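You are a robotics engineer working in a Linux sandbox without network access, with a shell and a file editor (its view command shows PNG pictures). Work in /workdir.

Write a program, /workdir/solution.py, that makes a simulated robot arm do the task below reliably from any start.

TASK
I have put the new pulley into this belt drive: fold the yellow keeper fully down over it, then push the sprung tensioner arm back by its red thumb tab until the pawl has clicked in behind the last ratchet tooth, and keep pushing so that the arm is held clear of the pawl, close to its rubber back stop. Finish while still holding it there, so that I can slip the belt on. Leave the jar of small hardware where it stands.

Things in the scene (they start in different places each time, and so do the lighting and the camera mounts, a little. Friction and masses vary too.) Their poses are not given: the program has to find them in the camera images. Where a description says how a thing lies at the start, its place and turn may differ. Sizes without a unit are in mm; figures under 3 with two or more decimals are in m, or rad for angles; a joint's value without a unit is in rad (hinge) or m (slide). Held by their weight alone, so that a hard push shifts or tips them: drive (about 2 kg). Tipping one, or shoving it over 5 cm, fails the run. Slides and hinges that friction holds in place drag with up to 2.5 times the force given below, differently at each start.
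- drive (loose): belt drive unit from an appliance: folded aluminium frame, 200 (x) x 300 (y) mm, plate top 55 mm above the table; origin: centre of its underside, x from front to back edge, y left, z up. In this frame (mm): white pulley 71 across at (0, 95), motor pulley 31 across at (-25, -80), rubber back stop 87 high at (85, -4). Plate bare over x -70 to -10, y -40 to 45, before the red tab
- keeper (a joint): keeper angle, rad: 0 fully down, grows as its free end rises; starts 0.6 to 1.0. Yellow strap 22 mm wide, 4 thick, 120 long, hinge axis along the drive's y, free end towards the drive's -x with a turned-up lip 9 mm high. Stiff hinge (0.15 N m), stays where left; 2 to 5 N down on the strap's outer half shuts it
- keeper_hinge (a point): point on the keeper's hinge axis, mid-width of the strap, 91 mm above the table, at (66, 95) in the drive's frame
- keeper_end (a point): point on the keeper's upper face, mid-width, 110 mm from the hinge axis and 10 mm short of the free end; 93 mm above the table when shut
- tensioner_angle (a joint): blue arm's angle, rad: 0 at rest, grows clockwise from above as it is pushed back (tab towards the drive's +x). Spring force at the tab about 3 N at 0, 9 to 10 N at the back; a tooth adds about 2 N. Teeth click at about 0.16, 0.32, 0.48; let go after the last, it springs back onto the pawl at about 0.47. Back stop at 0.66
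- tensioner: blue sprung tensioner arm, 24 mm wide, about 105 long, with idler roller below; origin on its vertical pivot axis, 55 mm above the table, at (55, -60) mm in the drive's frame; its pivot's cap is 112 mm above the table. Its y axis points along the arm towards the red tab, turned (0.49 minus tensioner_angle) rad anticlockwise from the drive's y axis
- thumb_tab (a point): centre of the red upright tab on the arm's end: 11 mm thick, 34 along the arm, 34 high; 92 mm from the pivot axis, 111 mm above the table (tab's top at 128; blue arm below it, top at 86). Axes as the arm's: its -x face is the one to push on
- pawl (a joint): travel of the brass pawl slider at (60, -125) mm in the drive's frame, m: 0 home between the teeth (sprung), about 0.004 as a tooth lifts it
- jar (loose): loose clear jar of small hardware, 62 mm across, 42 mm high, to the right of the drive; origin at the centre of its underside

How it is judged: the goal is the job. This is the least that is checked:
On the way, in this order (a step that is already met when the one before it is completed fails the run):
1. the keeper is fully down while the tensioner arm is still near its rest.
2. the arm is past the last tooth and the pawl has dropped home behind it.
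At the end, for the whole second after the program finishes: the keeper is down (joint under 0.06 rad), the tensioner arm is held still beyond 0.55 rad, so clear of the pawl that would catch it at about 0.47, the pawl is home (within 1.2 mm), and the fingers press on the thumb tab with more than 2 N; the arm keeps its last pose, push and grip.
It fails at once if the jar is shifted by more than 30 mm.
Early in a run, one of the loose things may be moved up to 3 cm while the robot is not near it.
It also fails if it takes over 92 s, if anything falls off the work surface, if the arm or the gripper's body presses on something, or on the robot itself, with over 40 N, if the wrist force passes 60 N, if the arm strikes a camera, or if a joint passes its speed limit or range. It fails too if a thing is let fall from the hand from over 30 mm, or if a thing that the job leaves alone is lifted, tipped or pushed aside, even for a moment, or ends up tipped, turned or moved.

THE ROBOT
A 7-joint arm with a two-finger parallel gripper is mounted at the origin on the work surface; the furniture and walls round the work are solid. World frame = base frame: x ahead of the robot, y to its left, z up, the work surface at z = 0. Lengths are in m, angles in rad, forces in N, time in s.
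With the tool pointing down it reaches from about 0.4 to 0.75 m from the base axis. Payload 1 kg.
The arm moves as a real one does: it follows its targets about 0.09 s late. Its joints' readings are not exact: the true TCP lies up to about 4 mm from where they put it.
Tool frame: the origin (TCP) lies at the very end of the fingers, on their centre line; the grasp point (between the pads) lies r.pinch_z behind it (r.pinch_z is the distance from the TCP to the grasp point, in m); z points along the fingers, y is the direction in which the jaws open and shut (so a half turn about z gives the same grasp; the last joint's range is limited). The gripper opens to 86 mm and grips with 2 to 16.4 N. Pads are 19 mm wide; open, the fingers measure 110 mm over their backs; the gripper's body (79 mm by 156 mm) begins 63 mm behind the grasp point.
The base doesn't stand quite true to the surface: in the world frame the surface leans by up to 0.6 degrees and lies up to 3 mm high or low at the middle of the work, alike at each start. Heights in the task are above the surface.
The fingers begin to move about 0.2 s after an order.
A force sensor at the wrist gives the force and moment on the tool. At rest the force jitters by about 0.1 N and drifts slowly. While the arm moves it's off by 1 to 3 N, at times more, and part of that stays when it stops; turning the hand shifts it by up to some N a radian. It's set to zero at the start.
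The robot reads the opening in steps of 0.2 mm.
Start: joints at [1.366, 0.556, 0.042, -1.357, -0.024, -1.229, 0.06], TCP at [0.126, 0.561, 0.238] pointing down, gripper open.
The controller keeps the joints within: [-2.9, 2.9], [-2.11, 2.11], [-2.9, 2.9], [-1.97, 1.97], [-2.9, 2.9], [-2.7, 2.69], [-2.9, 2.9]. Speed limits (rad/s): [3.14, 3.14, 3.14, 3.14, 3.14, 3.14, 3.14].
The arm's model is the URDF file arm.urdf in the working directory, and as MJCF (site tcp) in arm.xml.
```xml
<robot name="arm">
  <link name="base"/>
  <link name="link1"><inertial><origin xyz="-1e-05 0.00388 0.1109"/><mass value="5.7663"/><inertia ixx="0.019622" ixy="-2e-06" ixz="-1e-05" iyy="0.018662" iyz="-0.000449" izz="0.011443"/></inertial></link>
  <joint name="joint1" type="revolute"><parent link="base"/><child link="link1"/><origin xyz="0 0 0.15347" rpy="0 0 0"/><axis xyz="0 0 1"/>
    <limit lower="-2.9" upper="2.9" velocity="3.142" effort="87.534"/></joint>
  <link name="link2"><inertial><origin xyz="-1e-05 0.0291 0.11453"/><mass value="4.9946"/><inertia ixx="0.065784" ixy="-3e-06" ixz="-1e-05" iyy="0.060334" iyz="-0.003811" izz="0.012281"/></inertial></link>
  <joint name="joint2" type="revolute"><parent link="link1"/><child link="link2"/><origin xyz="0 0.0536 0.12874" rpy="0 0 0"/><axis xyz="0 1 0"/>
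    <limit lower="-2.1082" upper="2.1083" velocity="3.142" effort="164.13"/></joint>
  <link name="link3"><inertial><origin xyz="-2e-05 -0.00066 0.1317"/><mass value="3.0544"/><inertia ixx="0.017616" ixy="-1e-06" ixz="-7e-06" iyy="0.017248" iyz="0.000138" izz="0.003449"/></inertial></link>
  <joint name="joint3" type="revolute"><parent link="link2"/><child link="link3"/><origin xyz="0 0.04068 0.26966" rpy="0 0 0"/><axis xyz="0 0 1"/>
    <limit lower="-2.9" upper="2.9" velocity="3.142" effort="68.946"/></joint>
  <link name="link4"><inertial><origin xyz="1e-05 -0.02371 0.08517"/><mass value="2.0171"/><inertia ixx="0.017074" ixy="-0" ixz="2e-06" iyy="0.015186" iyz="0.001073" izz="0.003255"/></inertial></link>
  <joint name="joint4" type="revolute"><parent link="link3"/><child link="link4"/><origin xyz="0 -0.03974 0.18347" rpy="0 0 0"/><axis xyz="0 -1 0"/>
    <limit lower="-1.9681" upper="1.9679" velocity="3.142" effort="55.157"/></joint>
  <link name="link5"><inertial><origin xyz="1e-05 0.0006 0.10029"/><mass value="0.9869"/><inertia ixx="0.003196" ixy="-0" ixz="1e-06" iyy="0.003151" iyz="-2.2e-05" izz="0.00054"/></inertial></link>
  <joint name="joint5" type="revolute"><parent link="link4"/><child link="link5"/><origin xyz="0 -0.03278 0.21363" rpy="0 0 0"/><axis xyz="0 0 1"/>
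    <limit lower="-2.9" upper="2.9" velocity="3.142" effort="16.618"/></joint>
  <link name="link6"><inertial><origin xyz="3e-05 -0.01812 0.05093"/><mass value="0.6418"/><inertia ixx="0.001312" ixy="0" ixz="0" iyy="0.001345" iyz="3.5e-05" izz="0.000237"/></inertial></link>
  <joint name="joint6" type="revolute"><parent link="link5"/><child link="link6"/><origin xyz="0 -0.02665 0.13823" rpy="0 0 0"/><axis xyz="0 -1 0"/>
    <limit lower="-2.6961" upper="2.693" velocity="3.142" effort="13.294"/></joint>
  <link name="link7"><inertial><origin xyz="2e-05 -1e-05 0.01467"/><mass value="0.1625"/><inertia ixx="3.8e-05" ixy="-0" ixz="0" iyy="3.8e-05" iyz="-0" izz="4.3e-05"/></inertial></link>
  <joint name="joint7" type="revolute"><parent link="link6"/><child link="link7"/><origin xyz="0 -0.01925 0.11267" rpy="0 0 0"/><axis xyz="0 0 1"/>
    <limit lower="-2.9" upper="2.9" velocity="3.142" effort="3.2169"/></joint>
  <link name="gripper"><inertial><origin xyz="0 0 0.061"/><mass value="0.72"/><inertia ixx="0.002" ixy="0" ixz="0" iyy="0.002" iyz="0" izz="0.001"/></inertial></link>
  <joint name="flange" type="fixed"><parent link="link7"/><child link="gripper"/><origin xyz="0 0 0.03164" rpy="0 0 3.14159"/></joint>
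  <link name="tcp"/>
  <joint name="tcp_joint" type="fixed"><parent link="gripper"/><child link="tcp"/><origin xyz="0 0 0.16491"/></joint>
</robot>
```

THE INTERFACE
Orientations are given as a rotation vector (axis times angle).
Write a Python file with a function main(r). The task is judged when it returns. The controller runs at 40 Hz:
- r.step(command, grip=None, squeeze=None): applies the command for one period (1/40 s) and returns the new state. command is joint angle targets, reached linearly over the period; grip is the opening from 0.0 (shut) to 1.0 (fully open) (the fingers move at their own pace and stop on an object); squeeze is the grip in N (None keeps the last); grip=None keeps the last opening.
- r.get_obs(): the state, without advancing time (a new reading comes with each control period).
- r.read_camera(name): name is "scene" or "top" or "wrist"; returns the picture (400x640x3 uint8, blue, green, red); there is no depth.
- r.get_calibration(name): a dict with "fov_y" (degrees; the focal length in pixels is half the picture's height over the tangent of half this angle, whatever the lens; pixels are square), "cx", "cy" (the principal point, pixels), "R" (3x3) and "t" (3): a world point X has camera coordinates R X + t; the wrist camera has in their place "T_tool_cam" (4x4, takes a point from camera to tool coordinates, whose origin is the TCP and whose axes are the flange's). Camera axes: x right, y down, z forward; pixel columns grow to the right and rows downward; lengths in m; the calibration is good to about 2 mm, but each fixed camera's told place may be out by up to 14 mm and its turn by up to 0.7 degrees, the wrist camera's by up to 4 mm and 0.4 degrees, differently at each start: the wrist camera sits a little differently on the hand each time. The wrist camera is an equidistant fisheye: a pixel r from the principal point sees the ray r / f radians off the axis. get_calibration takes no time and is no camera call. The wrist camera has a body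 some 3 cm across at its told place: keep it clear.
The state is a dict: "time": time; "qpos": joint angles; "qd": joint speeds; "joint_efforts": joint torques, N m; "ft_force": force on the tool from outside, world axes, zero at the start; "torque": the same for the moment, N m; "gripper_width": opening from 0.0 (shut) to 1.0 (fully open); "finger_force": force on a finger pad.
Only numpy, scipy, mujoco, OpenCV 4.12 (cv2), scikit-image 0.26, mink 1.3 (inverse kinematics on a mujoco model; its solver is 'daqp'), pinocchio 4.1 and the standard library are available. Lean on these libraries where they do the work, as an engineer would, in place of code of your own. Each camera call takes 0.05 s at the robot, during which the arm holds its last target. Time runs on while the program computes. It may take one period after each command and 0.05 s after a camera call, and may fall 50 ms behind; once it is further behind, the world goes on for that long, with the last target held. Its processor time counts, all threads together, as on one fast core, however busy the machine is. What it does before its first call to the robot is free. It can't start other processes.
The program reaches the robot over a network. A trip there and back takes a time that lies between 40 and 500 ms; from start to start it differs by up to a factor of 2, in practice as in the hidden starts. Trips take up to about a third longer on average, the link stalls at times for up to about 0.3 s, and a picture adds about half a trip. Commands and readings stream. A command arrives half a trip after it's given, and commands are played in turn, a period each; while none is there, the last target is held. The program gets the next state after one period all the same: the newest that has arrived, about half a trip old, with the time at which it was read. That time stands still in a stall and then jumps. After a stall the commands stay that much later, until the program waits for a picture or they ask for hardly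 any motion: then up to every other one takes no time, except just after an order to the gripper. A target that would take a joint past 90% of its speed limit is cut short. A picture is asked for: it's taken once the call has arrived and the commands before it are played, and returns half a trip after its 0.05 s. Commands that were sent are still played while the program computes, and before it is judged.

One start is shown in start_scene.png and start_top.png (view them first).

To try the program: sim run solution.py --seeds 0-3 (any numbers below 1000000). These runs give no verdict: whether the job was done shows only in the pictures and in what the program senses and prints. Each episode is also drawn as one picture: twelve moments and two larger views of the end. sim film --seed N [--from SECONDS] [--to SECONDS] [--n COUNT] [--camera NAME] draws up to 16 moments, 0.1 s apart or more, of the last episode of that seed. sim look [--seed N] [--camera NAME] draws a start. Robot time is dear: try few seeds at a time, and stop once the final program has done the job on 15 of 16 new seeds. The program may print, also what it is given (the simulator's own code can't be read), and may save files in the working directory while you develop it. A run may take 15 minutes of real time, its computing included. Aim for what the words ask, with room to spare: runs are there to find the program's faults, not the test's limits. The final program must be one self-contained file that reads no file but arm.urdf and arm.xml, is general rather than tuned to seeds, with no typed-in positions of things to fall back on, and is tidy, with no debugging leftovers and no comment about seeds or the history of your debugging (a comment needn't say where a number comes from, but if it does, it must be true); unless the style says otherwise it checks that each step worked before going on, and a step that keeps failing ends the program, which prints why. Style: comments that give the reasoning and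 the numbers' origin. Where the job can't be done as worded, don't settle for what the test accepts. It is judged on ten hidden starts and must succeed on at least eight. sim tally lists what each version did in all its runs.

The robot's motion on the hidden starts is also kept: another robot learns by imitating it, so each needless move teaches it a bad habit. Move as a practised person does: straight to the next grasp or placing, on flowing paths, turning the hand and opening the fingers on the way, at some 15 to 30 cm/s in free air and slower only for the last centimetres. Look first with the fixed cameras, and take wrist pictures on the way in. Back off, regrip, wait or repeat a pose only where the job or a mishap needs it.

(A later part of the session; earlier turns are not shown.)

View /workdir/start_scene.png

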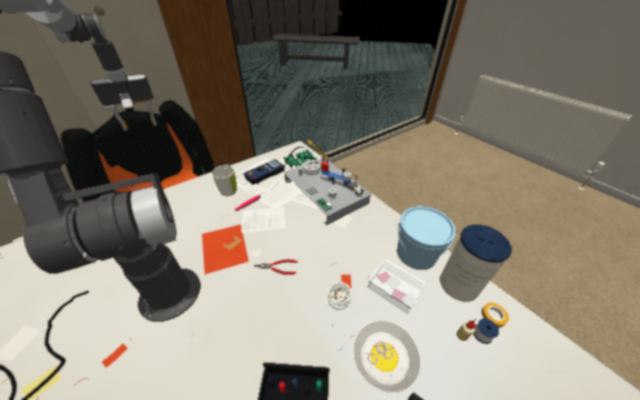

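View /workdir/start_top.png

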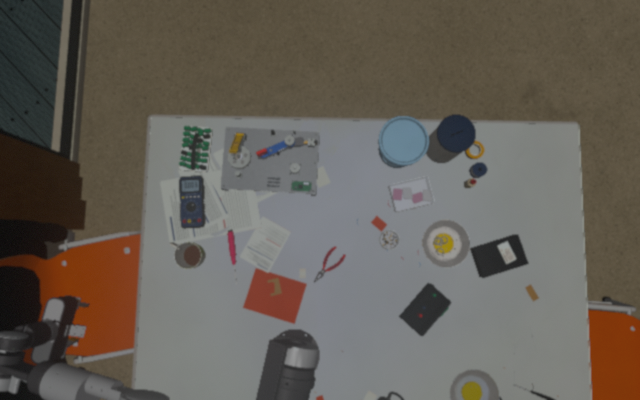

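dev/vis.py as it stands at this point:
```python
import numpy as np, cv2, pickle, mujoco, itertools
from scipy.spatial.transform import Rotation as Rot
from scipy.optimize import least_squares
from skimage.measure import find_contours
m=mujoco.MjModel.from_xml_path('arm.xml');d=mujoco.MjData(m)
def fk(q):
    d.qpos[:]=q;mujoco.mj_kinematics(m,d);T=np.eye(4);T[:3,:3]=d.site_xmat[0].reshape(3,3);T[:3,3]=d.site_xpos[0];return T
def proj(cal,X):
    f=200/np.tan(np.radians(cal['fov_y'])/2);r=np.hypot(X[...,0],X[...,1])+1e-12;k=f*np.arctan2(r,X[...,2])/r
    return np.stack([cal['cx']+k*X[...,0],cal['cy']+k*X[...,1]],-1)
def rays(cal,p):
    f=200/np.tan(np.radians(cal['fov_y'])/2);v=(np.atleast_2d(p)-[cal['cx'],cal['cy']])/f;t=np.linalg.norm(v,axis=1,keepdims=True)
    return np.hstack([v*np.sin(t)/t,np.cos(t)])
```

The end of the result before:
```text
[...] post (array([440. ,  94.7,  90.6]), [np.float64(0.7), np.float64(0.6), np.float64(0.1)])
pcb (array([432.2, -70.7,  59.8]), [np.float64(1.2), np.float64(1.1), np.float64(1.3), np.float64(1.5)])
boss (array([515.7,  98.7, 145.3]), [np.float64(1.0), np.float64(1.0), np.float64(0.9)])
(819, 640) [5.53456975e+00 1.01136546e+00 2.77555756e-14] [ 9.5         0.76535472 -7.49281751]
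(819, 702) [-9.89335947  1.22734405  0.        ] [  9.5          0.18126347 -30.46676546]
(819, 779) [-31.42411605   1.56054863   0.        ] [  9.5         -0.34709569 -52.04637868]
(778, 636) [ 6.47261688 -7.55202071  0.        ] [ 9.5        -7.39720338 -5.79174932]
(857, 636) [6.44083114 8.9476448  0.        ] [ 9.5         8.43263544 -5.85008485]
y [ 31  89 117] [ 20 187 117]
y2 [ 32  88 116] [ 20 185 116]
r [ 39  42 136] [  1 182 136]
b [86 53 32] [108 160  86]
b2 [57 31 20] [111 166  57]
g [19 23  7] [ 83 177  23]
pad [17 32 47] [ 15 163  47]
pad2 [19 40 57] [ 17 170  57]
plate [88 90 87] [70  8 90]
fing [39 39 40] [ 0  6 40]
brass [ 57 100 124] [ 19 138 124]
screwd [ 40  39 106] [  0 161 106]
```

```bash
cd /workdir; cat > dev/fit.py <<'E'
from vis import *
import time
def box(x,y,z): return np.array(list(itertools.product(x,y,z)),float)
def stadium(y0,y1,r,zs,n=7):
    a=np.linspace(0,np.pi,n);xy=np.r_[np.c_[r*np.cos(a),y1+r*np.sin(a)],np.c_[r*np.cos(a),y0-r*np.sin(a)]]
    return np.vstack([np.c_[xy,np.full(len(xy),z)] for z in zs])
S0=dict(k0=-5,kw=11,kh=5,rib=7,rib1=95,lip=11,k1=120,aw=12,a0=0,a1=95,az=78,tr=5.5,ty0=80.5,ty1=103.5,tz0=92,tz1=124,tt=3,px0=-90,px1=-62,py0=-138,py1=-76,pz=60)
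def shapes(S):
    return dict(yellow=[box((-S['k0'],-S['k1']),(-S['kw'],S['kw']),(-2,2)),box((-S['k0'],S['k0']),(-11,11),(-S['kh'],S['kh'])),box((-10,-S['rib1']),(-S['kw'],S['kw']),(0,S['rib'])),box((-S['k1']+4,-S['k1']),(-S['kw'],S['kw']),(0,S['lip']))],
     blue=[stadium(S['a0'],S['a1'],S['aw'],(S['az'],86))],
     red=[np.vstack([stadium(S['ty0'],S['ty1'],S['tr'],(S['tz0'],S['tz1'])),stadium(S['ty0'],S['ty1'],S['tt'],(128,))])],
     green=[box((S['px0'],S['px1']),(S['py0'],S['py1']),(S['pz'],))])
def Rz(a):c,s=np.cos(a),np.sin(a);return np.array([[c,-s,0],[s,c,0],[0,0,1]])
def Ry(a):c,s=np.cos(a),np.sin(a);return np.array([[c,0,s],[0,1,0],[-s,0,c]])
def place(sh,k,a):
    return dict(yellow=[v@Ry(k).T+(66,95,91) for v in sh['yellow']],green=sh['green'],**{c:[v@Rz(.49-a).T+(55,-60,0) for v in sh[c]] for c in('blue','red')})
def masks(im):
    h,s,v=cv2.split(cv2.cvtColor(cv2.GaussianBlur(im,(3,3),0),cv2.COLOR_BGR2HSV));ok=(s>110)&(v>25)
    return dict(yellow=ok&(h>13)&(h<35),red=ok&((h<9)|(h>170)),blue=ok&(h>98)&(h<125),green=(s>70)&(v>15)&(h>55)&(h<92))
def strength(im,c):
    b,g,r=cv2.split(cv2.GaussianBlur(im.astype(np.float32),(0,0),.7))
    return dict(yellow=np.minimum(r,g)-b,red=r-np.maximum(g,b),blue=b-np.maximum(r,g*.8),green=g-np.maximum(r,b*.9))[c]
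def outline(im,mask,c,guess):
    n,l,st,ce=cv2.connectedComponentsWithStats(mask.astype(np.uint8))
    idx=[i for i in range(1,n) if st[i,4]>150];i=min(idx,key=lambda i:np.linalg.norm(ce[i]-guess))
    blob=(l==i).astype(np.uint8);s=strength(im,c)
    peak=cv2.dilate(s*blob,np.ones((5,5)))
    g=np.where(cv2.dilate(blob,np.ones((5,5)))>0,s/np.maximum(peak,1),0)
    g=np.where(cv2.erode(blob,np.ones((7,7)))>0,1,g)
    C=max(find_contours(g,.5),key=len)[::3,::-1];return C
def sd(P,V):
    H=V[cv2.convexHull(V.astype(np.float32),returnPoints=False)[:,0]];E=np.roll(H,-1,0)-H;N=np.c_[E[:,1],-E[:,0]]/np.linalg.norm(E,axis=1)[:,None]
    return (P@N.T-(H*N).sum(1)).max(1)
def res(parts,Tcd,O):
    out=[]
    for c,v in O.items():
        P=v[:,:2]/v[:,2:];ds=[]
        for V in parts[c]:
            X=V@Tcd[:3,:3].T+Tcd[:3,3];ds.append(sd(P,X[:,:2]/X[:,2:]))
        out.append(np.min(ds,0)*349*v[:,2]**1.5)
    return np.concatenate(out)
def Tcd(Tw,x):
    T=np.eye(4);T[:3,:3]=Rot.from_rotvec([x[4],x[5],0]).as_matrix()@Rz(x[3]);T[:3,3]=x[:3];W=Tw.copy();W[:3,3]*=1000;return np.linalg.inv(W)@T
if __name__=='__main__':
    D=pickle.load(open('dev/p1_s2.pkl','rb'));cal=D['cal']['wrist']
    Ts=[fk(w[1]['qpos'])@cal['T_tool_cam'] for w in D['w']];x0=np.array([492,4,0,.02,0,0]);Os=[];Cs=[]
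    for i,w in enumerate(D['w']):
        M=masks(w[0]);P=place(shapes(S0),.75,0);T=Tcd(Ts[i],x0);O={};C={}
        for c in M:
            if i==4 and c in('yellow','green'):continue
            C[c]=outline(w[0],M[c],c,proj(cal,P[c][0].mean(0)@T[:3,:3].T+T[:3,3]));O[c]=rays(cal,C[c])
        Os.append(O);Cs.append(C)
    pts={(55,-60,112):{0:(1188,353),2:(1029,225),3:(711,192),4:(1139,428)},(100,150,55):{0:(665,237),2:(385,146),3:(190,168)},(100,-150,55):{0:(1291,258),2:(1216,131),3:(1019,72),4:(1230,570)},(-100,150,55):{0:(692,655),2:(442,652),3:(265,648),4:(419,24)},(-100,-150,55):{0:(1245,631),2:(1175,641),3:(1000,659)}}
    keys=list(S0)
    def f(z):
        S=dict(zip(keys,z[31:]));P=place(shapes(S),z[30],0);o=[res(P,Tcd(Ts[i],z[6*i:6*i+6]),Os[i]) for i in range(5)]
        for X,ob in pts.items():
            for i,p in ob.items():T=Tcd(Ts[i],z[6*i:6*i+6]);o.append(np.repeat(proj(cal,T[:3,:3]@X+T[:3,3])-((np.array(p)+.5)/2.5-.5),6))
        o.append((z[31:]-list(S0.values()))*.1)
        return np.concatenate(o)
    z=np.r_[np.tile(x0,5),.75,list(S0.values())]
    for fs in(3,.7):z=least_squares(f,z,loss='cauchy',f_scale=fs,x_scale='jac',max_nfev=40).x
    np.set_printoptions(suppress=True,precision=3);print(z[:30].reshape(5,6),z[30]);S=dict(zip(keys,z[31:].round(1).tolist()));print(S)
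    out=[]
    for i,w in enumerate(D['w']):
        im=cv2.resize(cv2.convertScaleAbs(w[0],alpha=1.5),None,fx=3,fy=3,interpolation=cv2.INTER_CUBIC);T=Tcd(Ts[i],z[6*i:6*i+6]);P=place(shapes(S),z[30],0)
        for c in P:
            for V in P[c]:cv2.polylines(im,[cv2.convexHull(((proj(cal,V@T[:3,:3].T+T[:3,3])+.5)*3-.5).round().astype(np.int32))],True,(255,255,255),1)
            for p in Cs[i].get(c,[]):cv2.circle(im,tuple(((p+.5)*3-.5).round().astype(int)),2,(0,255,0),-1)
        out.append(im[150:850,:1550])
        for n,ob in dict(knob={0:(1306,344),2:(1236,234),3:(1019,185),4:(1171,623)}).items():pass
    cv2.imwrite('dev/m.png',np.vstack([out[0],out[2],out[3]]))
    def tri(obs):
        A=np.zeros((3,3));b=np.zeros(3)
        for i,p in obs.items():
            T=np.linalg.inv(Tcd(Ts[i],z[6*i:6*i+6]));v=T[:3,:3]@rays(cal,(np.array(p)+.5)/2.5-.5)[0];P=np.eye(3)-np.outer(v,v);A+=P;b+=P@T[:3,3]
        return np.linalg.solve(A,b)
    for n,o in dict(cap=pts[(55,-60,112)],knob={0:(1306,344),2:(1236,234),3:(1019,185),4:(1171,623)},screw={0:(1035,413),2:(814,327),3:(519,323),4:(955,266)},post={2:(519,580),3:(290,582),4:(562,64)},boss={0:(792,450),2:(402,368),3:(122,392)},brass={2:(1160,225),3:(921,186),4:(1146,551)},tip={2:(1118,239),3:(872,202),4:(1124,519)}).items():print(n,tri(o))
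E
PYTHONPATH=dev python3 dev/fit.py
```

View /workdir/dev/m.png

```text
Traceback (most recent call last):
  File "/workdir/dev/fit.py", line 1, in <module>
    from vis import *
  File "/workdir/dev/vis.py", line 1, in <module>
    import numpy as np, cv2, pickle, mujoco, itertools
ModuleNotFoundError: No module named 'cv2'
```

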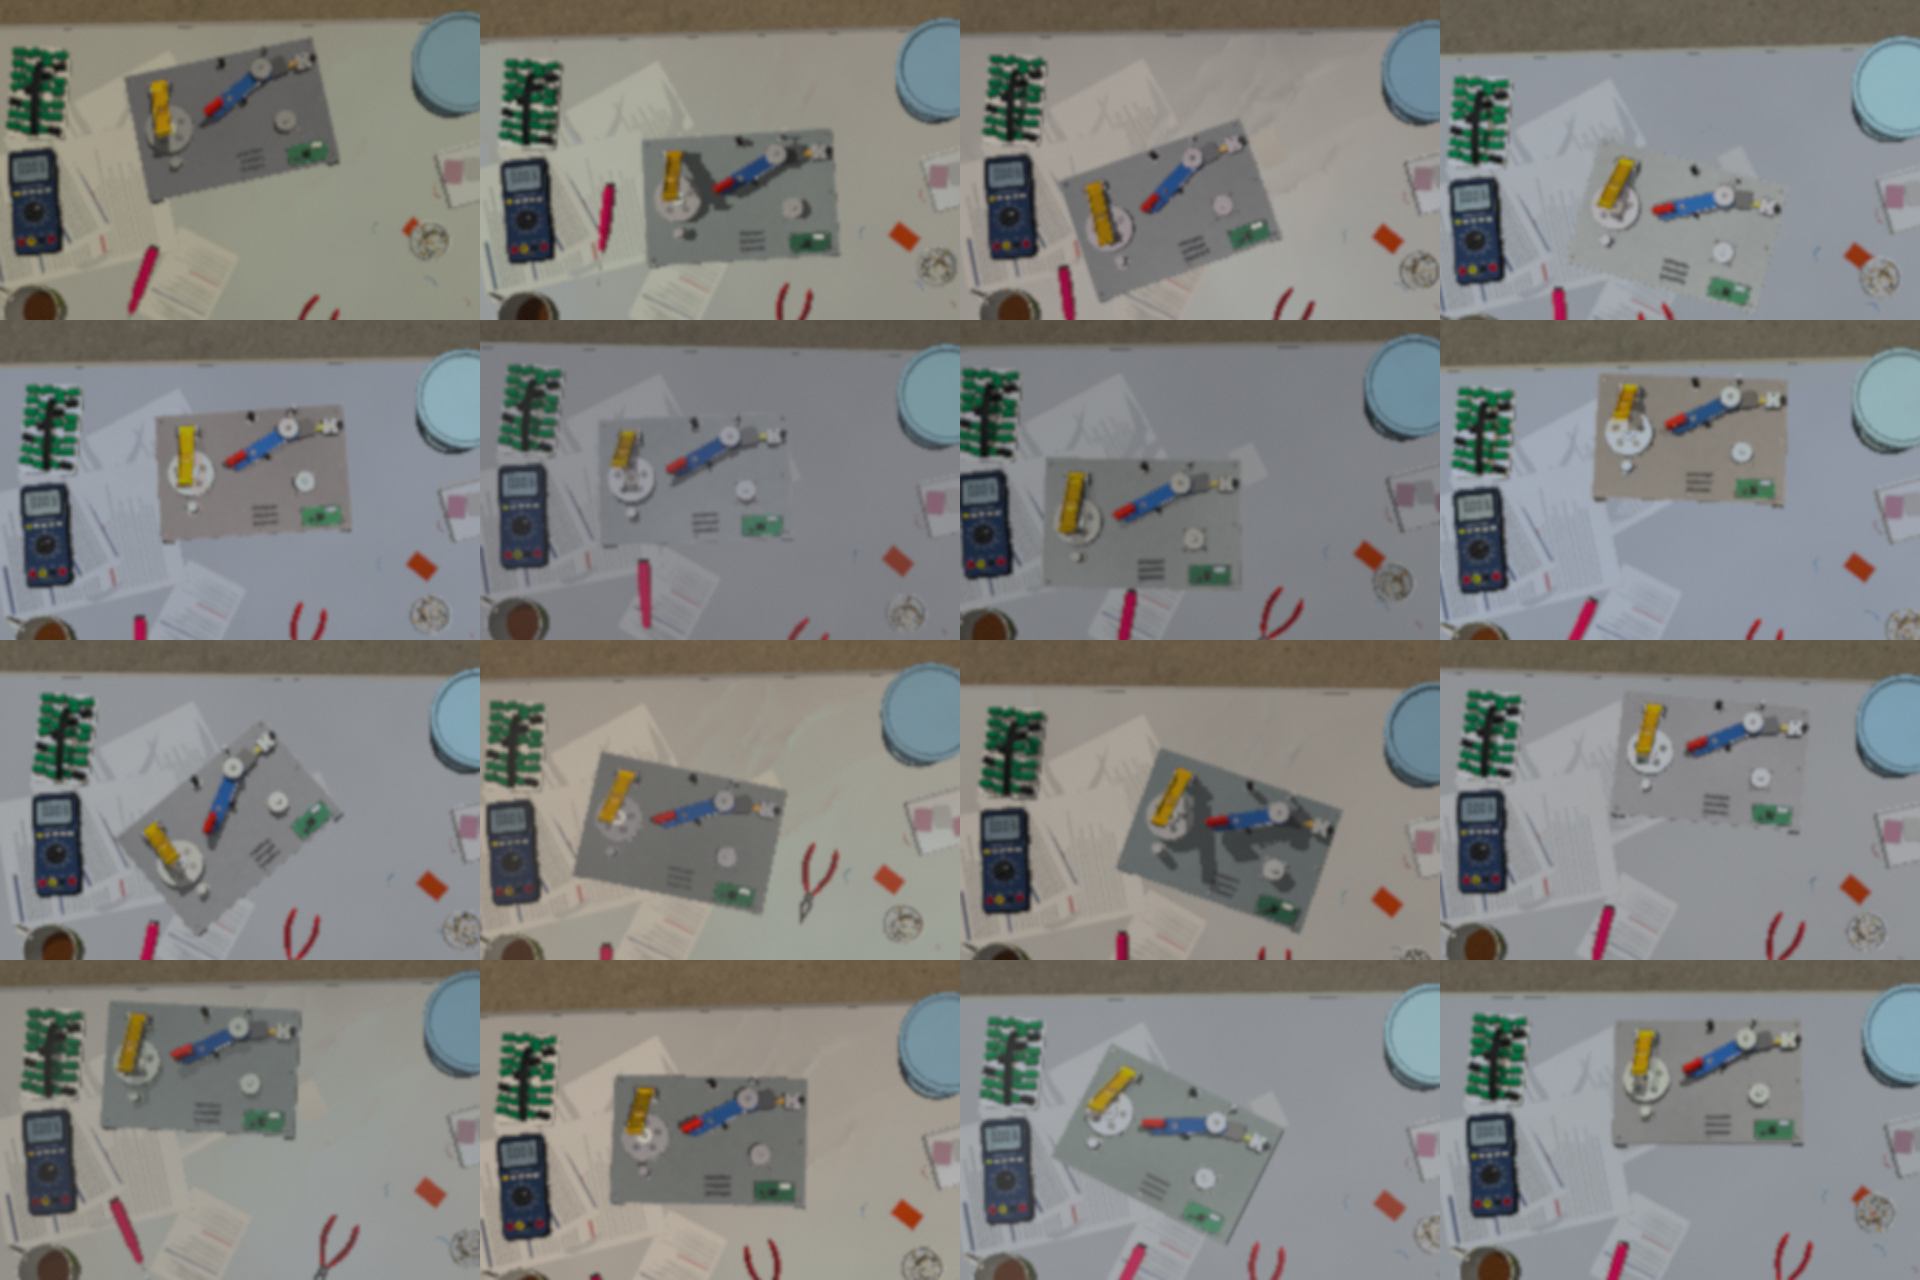

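```bash
cd /workdir; python3 dev/fit.py
```

View /workdir/dev/m.png

```text
[[491.141   2.962  -0.869   0.024  -0.006  -0.   ]
 [491.14    3.282  -0.342   0.027  -0.013  -0.002]
 [491.979   2.942  -2.091   0.026  -0.012  -0.002]
 [494.471   3.57    0.805   0.026   0.002  -0.001]
 [494.821   2.186  -0.867   0.024  -0.01   -0.003]] 0.8472912086768773
{'k0': -3.4, 'kw': 10.6, 'kh': 5.4, 'rib': 7.4, 'rib1': 102.9, 'lip': 6.3, 'k1': 119.0, 'aw': 11.6, 'a0': -7.2, 'a1': 91.9, 'az': 83.0, 'tr': 5.5, 'ty0': 80.0, 'ty1': 102.9, 'tz0': 100.1, 'tz1': 123.7, 'tt': 3.8, 'px0': -93.4, 'px1': -62.7, 'py0': -134.4, 'py1': -72.3, 'pz': 61.8}
cap [ 55.067 -60.737 110.888]
knob [  59.503 -140.377   84.747]
screw [25.58  -4.059 87.828]
post [-53.29   95.355  86.171]
boss [ 25.325  94.77  144.556]
brass [  59.248 -114.922   77.239]
tip [  54.354 -101.099   75.817]
```

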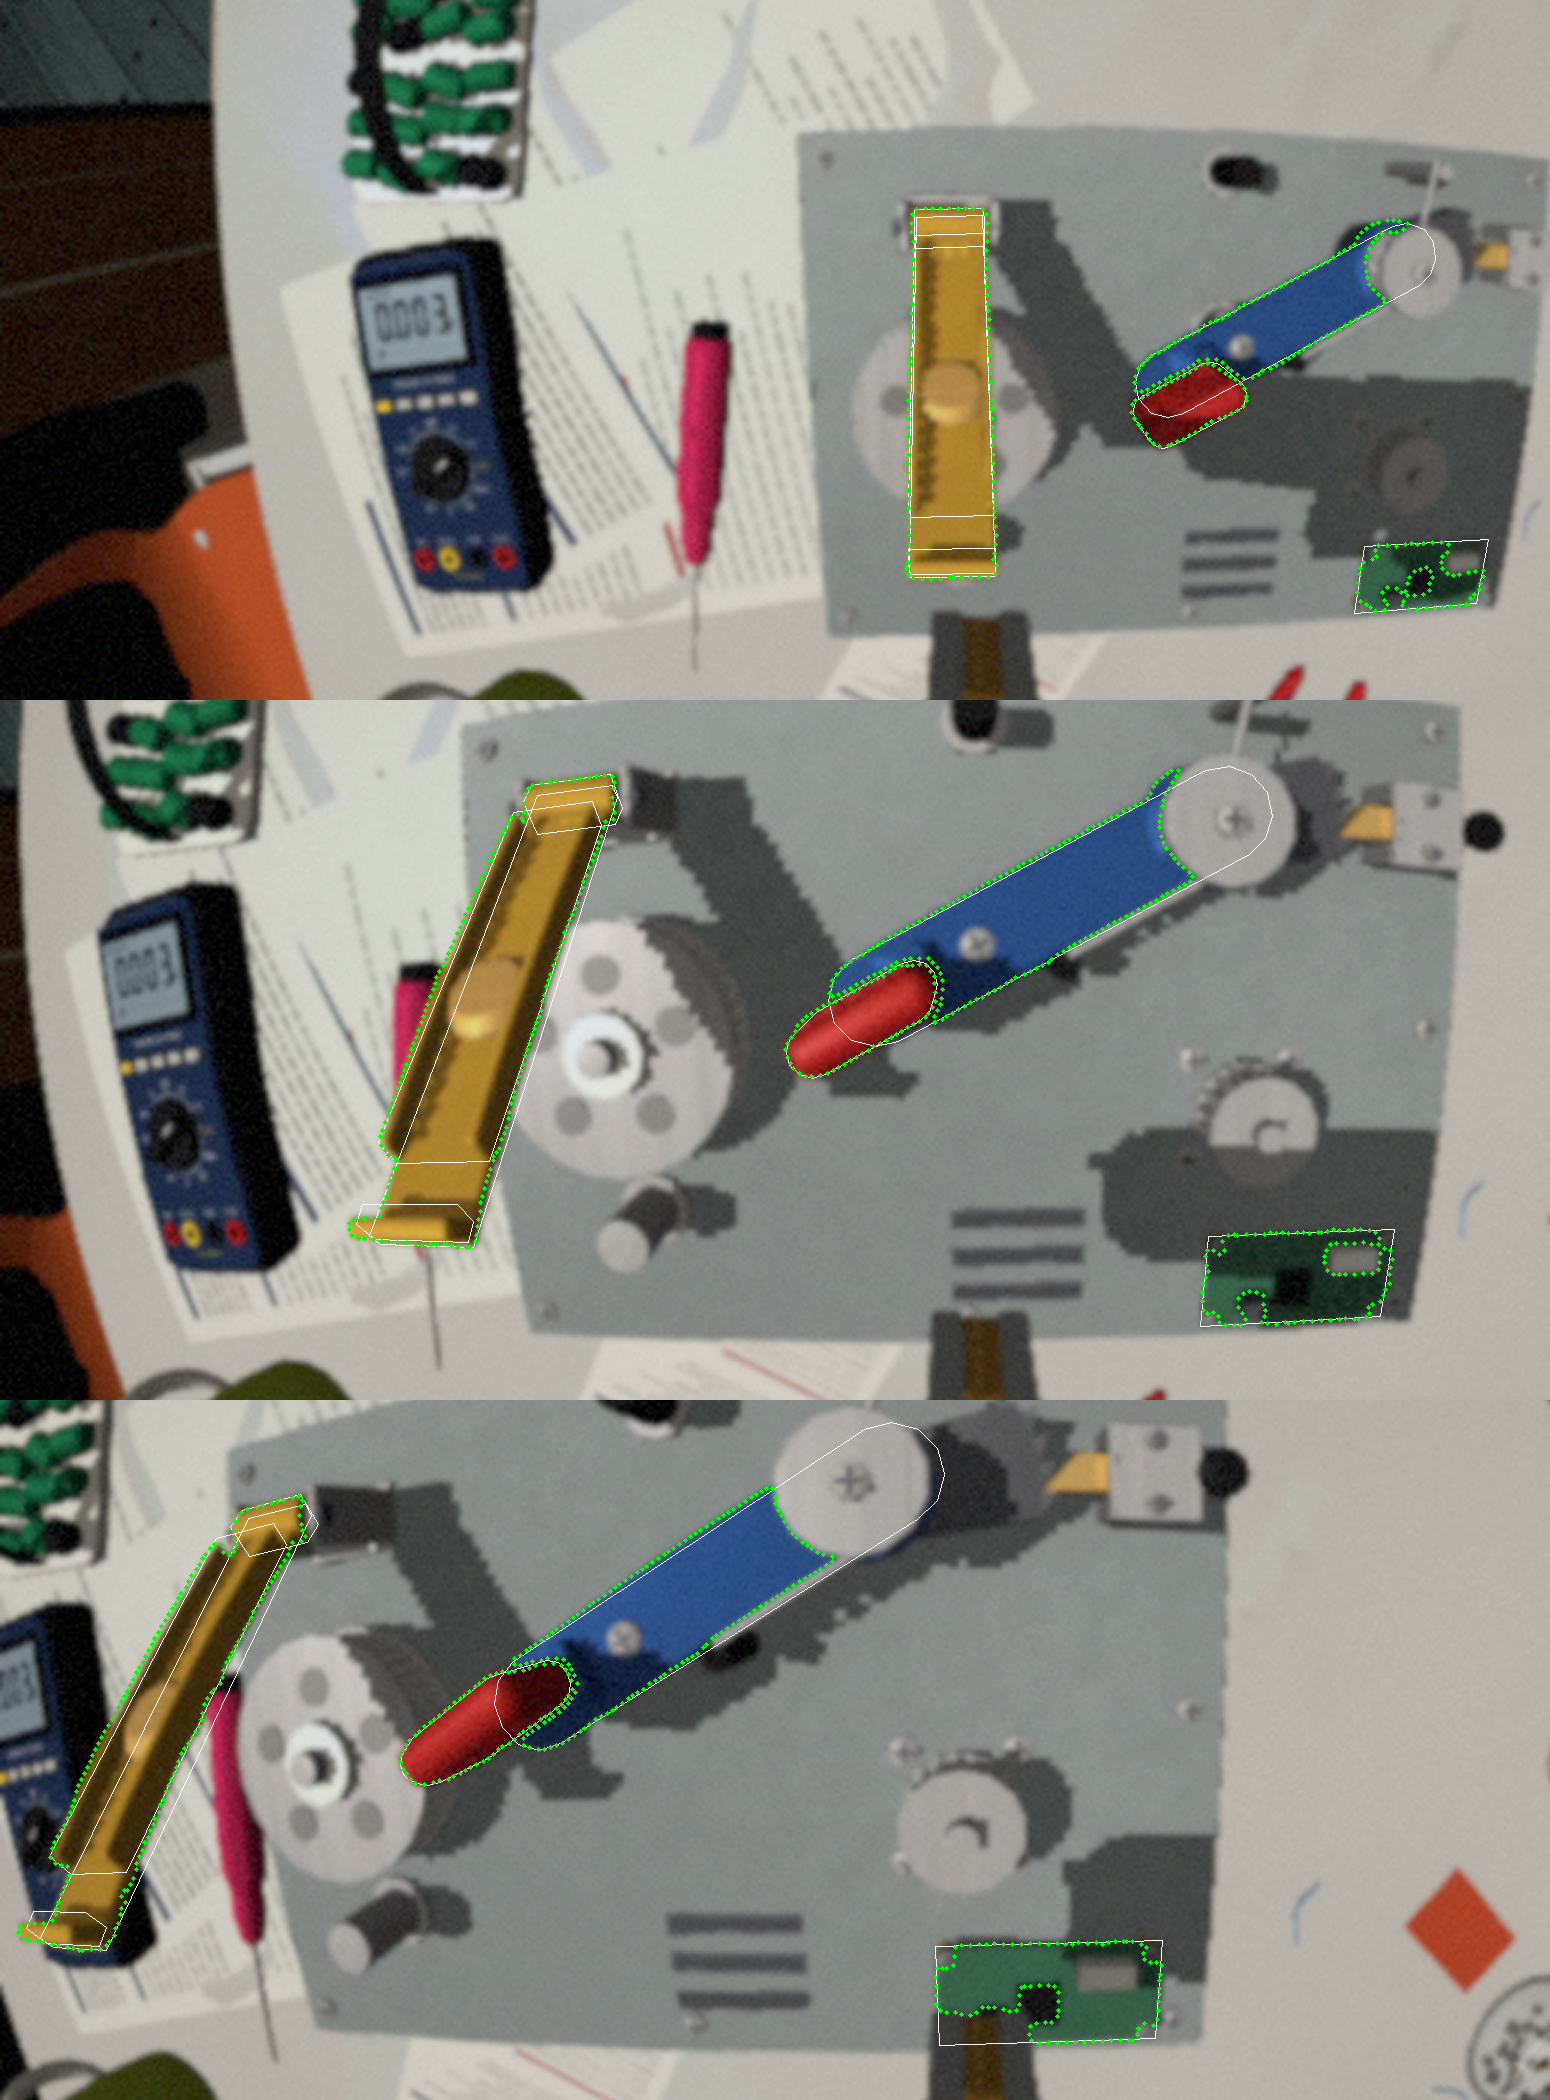

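```bash
cd /workdir; for s in $(seq 1 24); do p=$(sim look --seed $s --camera wrist | awk '{print $2}'); cp $p dev/wr_$s.png; done
python3 -c "
import cv2,numpy as np
ims=[cv2.imread(f'dev/wr_{s}.png') for s in range(1,25)]
ims=[cv2.resize(np.hstack([i[235:325,200:260],i[235:325,385:445]]),None,fx=2.6,fy=2.6,interpolation=cv2.INTER_CUBIC) for i in ims]
cv2.imwrite('dev/m.png',np.vstack([np.hstack(ims[i*6:i*6+6]) for i in range(4)]))"
```

View /workdir/dev/m.png

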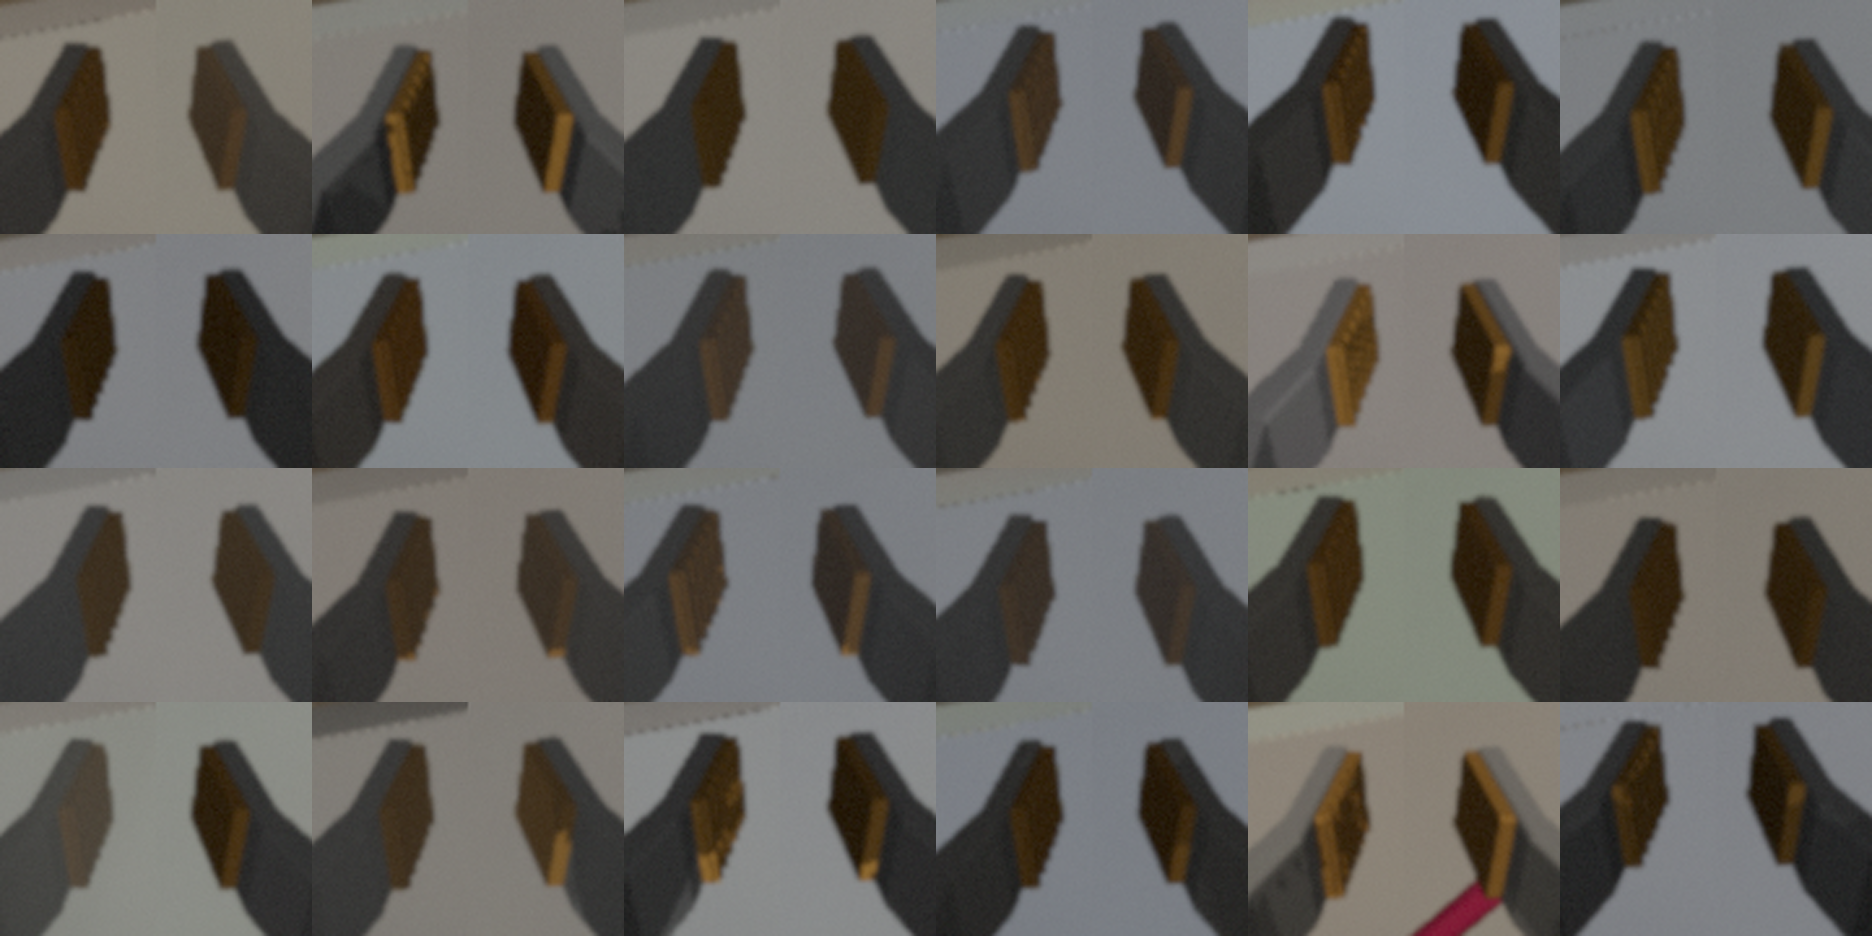

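```bash
cd /workdir; cat > dev/pad.py <<'E'
from vis import *
from scipy.ndimage import map_coordinates
from scipy.optimize import minimize
import time
cal=pickle.load(open('dev/p1_s2.pkl','rb'))['cal']['wrist'];T=cal['T_tool_cam']
def edges(g):
    xa,za,xb,zb,xc,zc,xt=g;P=[];
    for s in(1,-1):
        for a,b,n in[((xt,48,za),(xt,44,za),5),((xa,43,za),(xb,43,zb),10),((xb,43,zb),(xc,43,zc),10),((xc,43.3,zc),(xc,45,zc),4)]:
            a=np.array(a)*(1,s,1)/1000;b=np.array(b)*(1,s,1)/1000
            u=np.linspace(.15,.85,n)[:,None];p=a+(b-a)*u
            t=np.diff(proj(cal,(np.array([a,b])-T[:3,3])@T[:3,:3]),axis=0)[0];t/=np.linalg.norm(t)
            P+=[np.r_[q,-s*t[1],s*t[0]] for q in p]
    return np.array(P)
def score(B,E,d):
    p=proj(cal,(E[:,:3]-T[:3,3]-np.atleast_2d(d)[:,None]/1000)@T[:3,:3]);f=lambda p:map_coordinates(B,[p[...,1],p[...,0]],order=1)
    return np.abs(f(p+E[:,3:])-f(p-E[:,3:])).mean(1)
Bs=[cv2.GaussianBlur(cv2.imread(f'dev/wr_{s}.png')[...,0].astype(np.float32),(0,0),1) for s in range(1,25)]
g=np.array([7.5,-1,-7.5,-1,-7.5,-22,8]);G=np.array(list(itertools.product(np.arange(-6,6.1,1),repeat=3)))
for it in range(4):
    E=edges(g);ds=[];t=time.time()
    for B in Bs:
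        d=G[score(B,E,G).argmax()];d=d+G[score(B,E,d+G/6).argmax()]/6;ds.append(d)
    ds=np.array(ds);mu=ds.mean(0);print(g.round(2),mu.round(2),ds.std(0).round(2),(time.time()-t)/24)
    g=minimize(lambda g:-sum(score(B,edges(g),d-mu*(1,0,1))[0] for B,d in zip(Bs,ds)),g-mu[[0,2,0,2,0,2,0]],method='Powell',options=dict(maxfev=400)).x
print(np.c_[ds,np.linalg.norm(ds,axis=1),[score(B,E,d)[0] for B,d in zip(Bs,ds)]].round(1))
ims=[]
for s,d in zip(range(1,7),ds):
    im=cv2.resize(cv2.imread(f'dev/wr_{s}.png')[235:325,200:445],None,fx=4,fy=4,interpolation=cv2.INTER_CUBIC)
    for p in proj(cal,(E[:,:3]-T[:3,3]-d/1000)@T[:3,:3]):cv2.circle(im,tuple(((p-(200,235)+.5)*4-.5).round().astype(int)),1,(0,255,0),-1)
    ims.append(im)
cv2.imwrite('dev/m.png',np.vstack([np.hstack(ims[i*2:i*2+2]) for i in range(3)]))
E
python3 dev/pad.py
```

View /workdir/dev/m.png

```text
[  7.5  -1.   -7.5  -1.   -7.5 -22.    8. ] [ 0.92  0.54 -1.04] [1.74 1.52 1.72] 0.0240514874458313
[  6.47   0.17  -8.37  -2.   -10.03 -20.11   7.79] [-0.04  0.53  0.01] [1.74 1.53 1.71] 0.024253676335016888
[  6.58   0.1   -8.39  -1.94  -9.96 -20.12   7.87] [-0.03  0.53  0.03] [1.74 1.53 1.72] 0.04228509465853373
[  6.71   0.05  -8.4   -1.88  -9.94 -20.12   7.91] [-0.02  0.53  0.03] [1.76 1.51 1.69] 0.02544519305229187
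[[ 1.3  3.  -0.5  3.3 38.9]
 [ 2.7 -0.3 -1.   2.9 42.3]
 [-0.7  0.2  1.   1.2 45.8]
 [-0.8  0.2 -4.   4.1 41.9]
 [-3.3 -0.7 -2.2  4.  54.8]
 [-0.3 -1.   2.3  2.6 46.1]
 [-0.5  1.3  0.7  1.6 48.9]
 [ 0.5  1.5  0.3  1.6 51.8]
 [-0.3 -1.5  0.   1.5 36.6]
 [ 2.2  2.7 -2.3  4.2 40.6]
 [ 3.  -1.  -1.8  3.7 42.2]
 [-1.8  0.7  2.   2.8 52.2]
 [-0.2 -1.8  0.8  2.  40.5]
 [ 1.7 -0.7 -0.3  1.8 33.8]
 [-0.8  3.8  1.5  4.2 39.3]
 [ 1.8  0.8  1.2  2.3 37.7]
 [-2.8  0.8  1.7  3.4 45. ]
 [ 1.7 -0.3  2.2  2.8 41.5]
 [ 0.8  2.2 -1.   2.5 40.2]
 [-0.5  0.   0.7  0.8 36.4]
 [-1.8  0.   0.5  1.9 52.3]
 [ 0.8 -0.3 -1.7  1.9 48.9]
 [ 0.5 -0.2  2.7  2.7 40.4]
 [-3.5  3.3 -1.8  5.2 50. ]]
```

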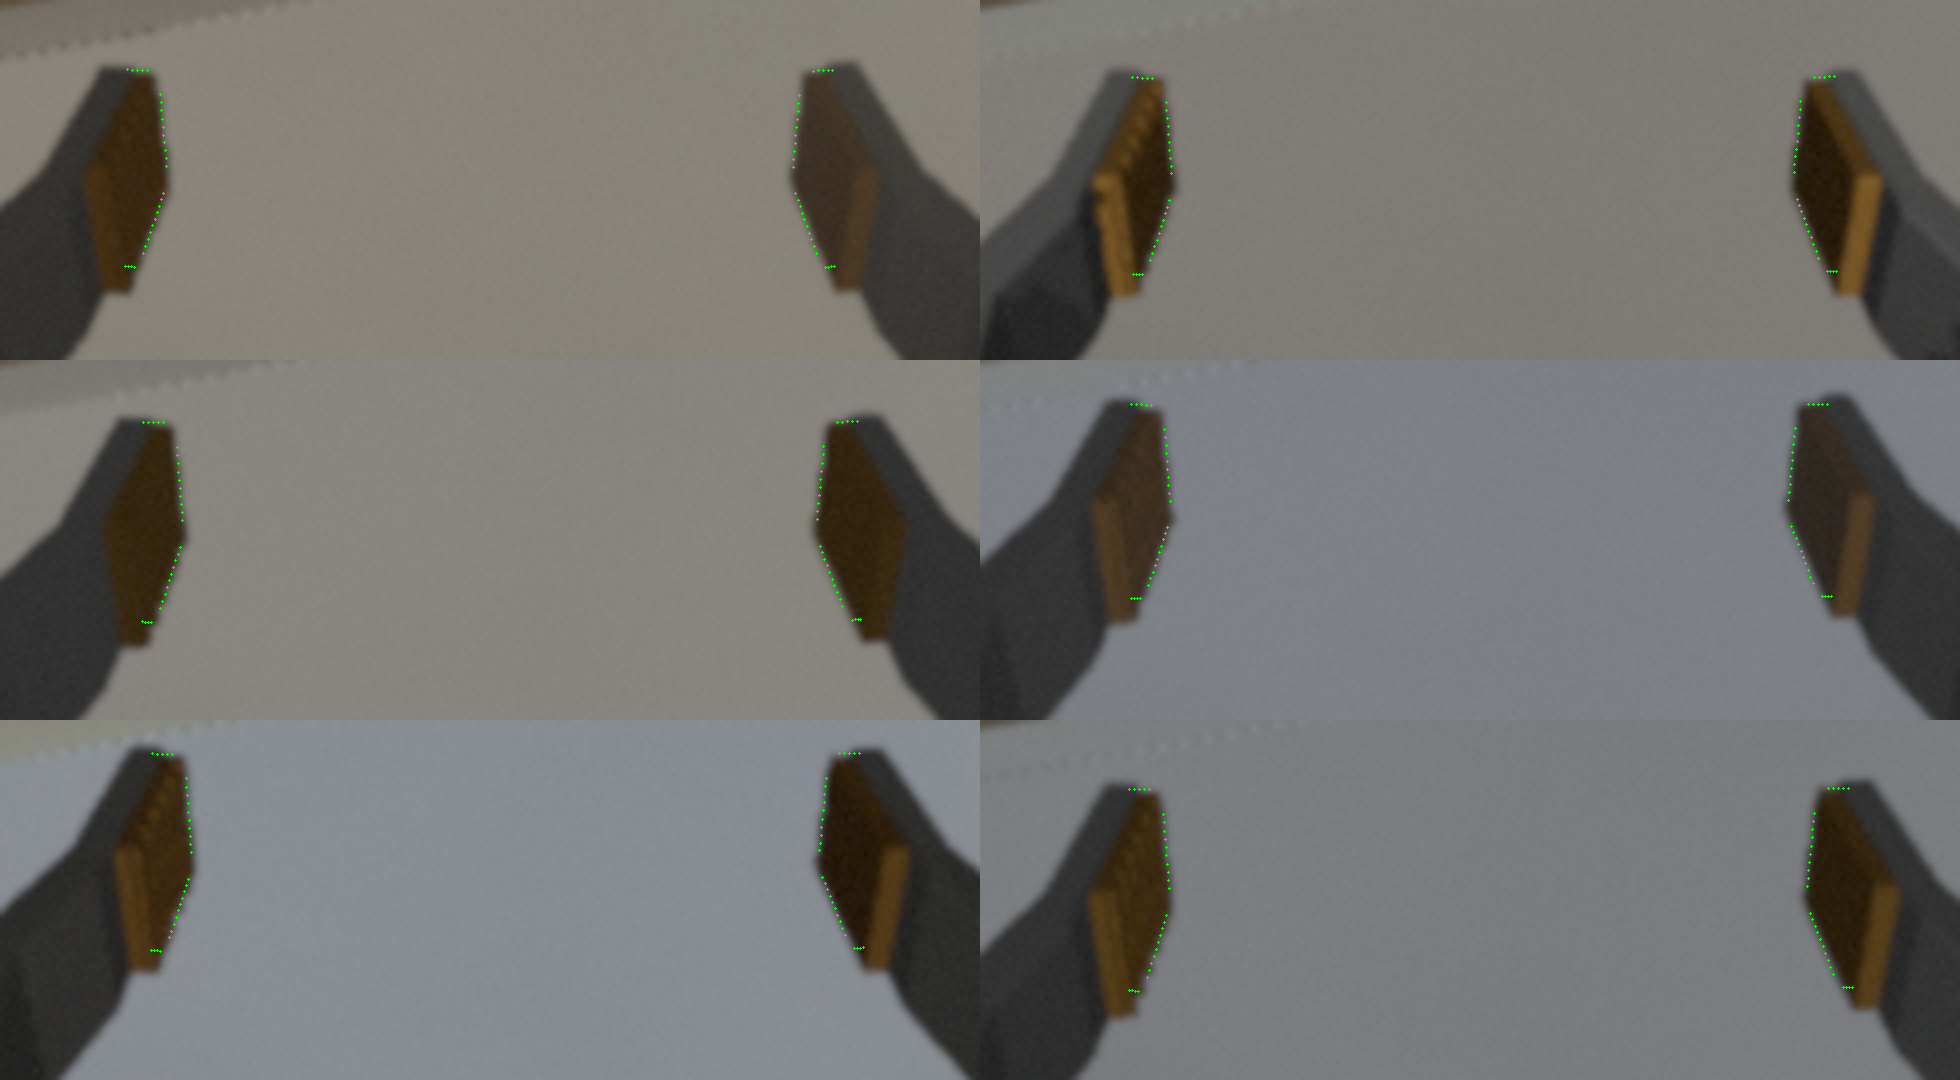

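```bash
cd /workdir; sed -i 's/g=np.array(\[7.5,-1,-7.5,-1,-7.5,-22,8\])/g=np.array([6.7,0,-8.4,-1.9,-10.6,-24,7.9])/' dev/pad.py; python3 dev/pad.py | head -12
python3 - <<'E'
s=open('dev/fit.py').read()
s=s.replace("S0=dict(k0=-5,kw=11,kh=5,rib=7,rib1=95,lip=11,k1=120,","S0=dict(k0=5.5,kw=11,kb=-2,rib0=10,rib=7,rib1=100,lip=11,lu=124,k1=120,")
a=s.index("yellow=[box");b=s.index("     blue=")
s=s[:a]+"""yellow=[box((0,-S['k1']),(-S['kw'],S['kw']),(S['kb'],2)),stadium(0,0,S['k0'],(-11,11))[:,[0,2,1]],box((-S['rib0'],-S['rib1']),(-S['kw'],S['kw']),(0,S['rib'])),np.vstack([box((-S['k1']+4,-S['k1']),(-S['kw'],S['kw']),(0,)),box((-S['lu']+3,-S['lu']),(-S['kw'],S['kw']),(S['lip'],))])],\n"""+s[b:]
s=s.replace("H=V[cv2.convexHull(V.astype(np.float32),returnPoints=False)[:,0]]","H=V[cv2.convexHull(V.round(6).astype(np.float32),returnPoints=False)[:,0]]").replace("S['k0'],(-11,11))","S['k0'],(-11,11),6)").replace("stadium(0,0,","stadium(-.2,.2,")
open('dev/fit.py','w').write(s)
E
python3 dev/fit.py
```

```text
[  6.7   0.   -8.4  -1.9 -10.6 -24.    7.9] [-0.36  0.51  0.53] [1.73 1.5  1.67] 0.0408423642317454
[  6.9   -0.32  -8.89  -1.59  -9.05 -26.39   8.16] [0.03 0.51 0.02] [1.74 1.5  1.69] 0.027586857477823894
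[  6.72  -0.33  -8.96  -1.59  -9.06 -26.42   8.12] [-0.02  0.51 -0.  ] [1.72 1.5  1.69] 0.029745290676752727
[  6.65  -0.33  -8.98  -1.6   -9.05 -26.44   8.15] [-0.03  0.51  0.03] [1.73 1.5  1.7 ] 0.02523663640022278
[[ 1.3  2.8 -0.2  3.1 43.8]
 [ 2.7 -0.3 -1.2  2.9 45.8]
 [-0.7  0.2  0.8  1.1 50.8]
 [-1.   0.2 -3.8  4.  46.4]
 [-3.2 -0.8 -2.5  4.1 61. ]
 [-0.5 -1.   2.3  2.6 50.5]
 [-0.5  1.3  0.7  1.6 54.8]
 [ 0.5  1.5  0.3  1.6 57.5]
[[490.8     2.318  -2.034   0.024  -0.01    0.003]
 [489.579   3.954  -1.228   0.03   -0.      0.015]
 [491.608   2.48   -3.32    0.025  -0.011   0.004]
 [494.403   2.871  -0.904   0.025  -0.006   0.001]
 [495.014   2.141  -1.461   0.025  -0.006  -0.003]] 0.837638764521557
{'k0': 6.5, 'kw': 10.7, 'kb': 2.4, 'rib0': 14.8, 'rib': 9.1, 'rib1': 104.5, 'lip': 10.0, 'lu': 123.4, 'k1': 120.4, 'aw': 11.8, 'a0': -3.3, 'a1': 92.3, 'az': 84.4, 'tr': 5.5, 'ty0': 80.5, 'ty1': 103.5, 'tz0': 100.7, 'tz1': 124.8, 'tt': 4.2, 'px0': -93.2, 'px1': -62.6, 'py0': -134.1, 'py1': -72.0, 'pz': 62.6}
cap [ 54.99  -60.648 111.314]
knob [  59.515 -140.421   85.272]
screw [25.441 -3.693 88.729]
post [-52.986  94.926  88.891]
boss [ 25.069  94.874 146.59 ]
brass [  59.299 -114.931   77.65 ]
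tip [  54.399 -101.089   76.095]
```

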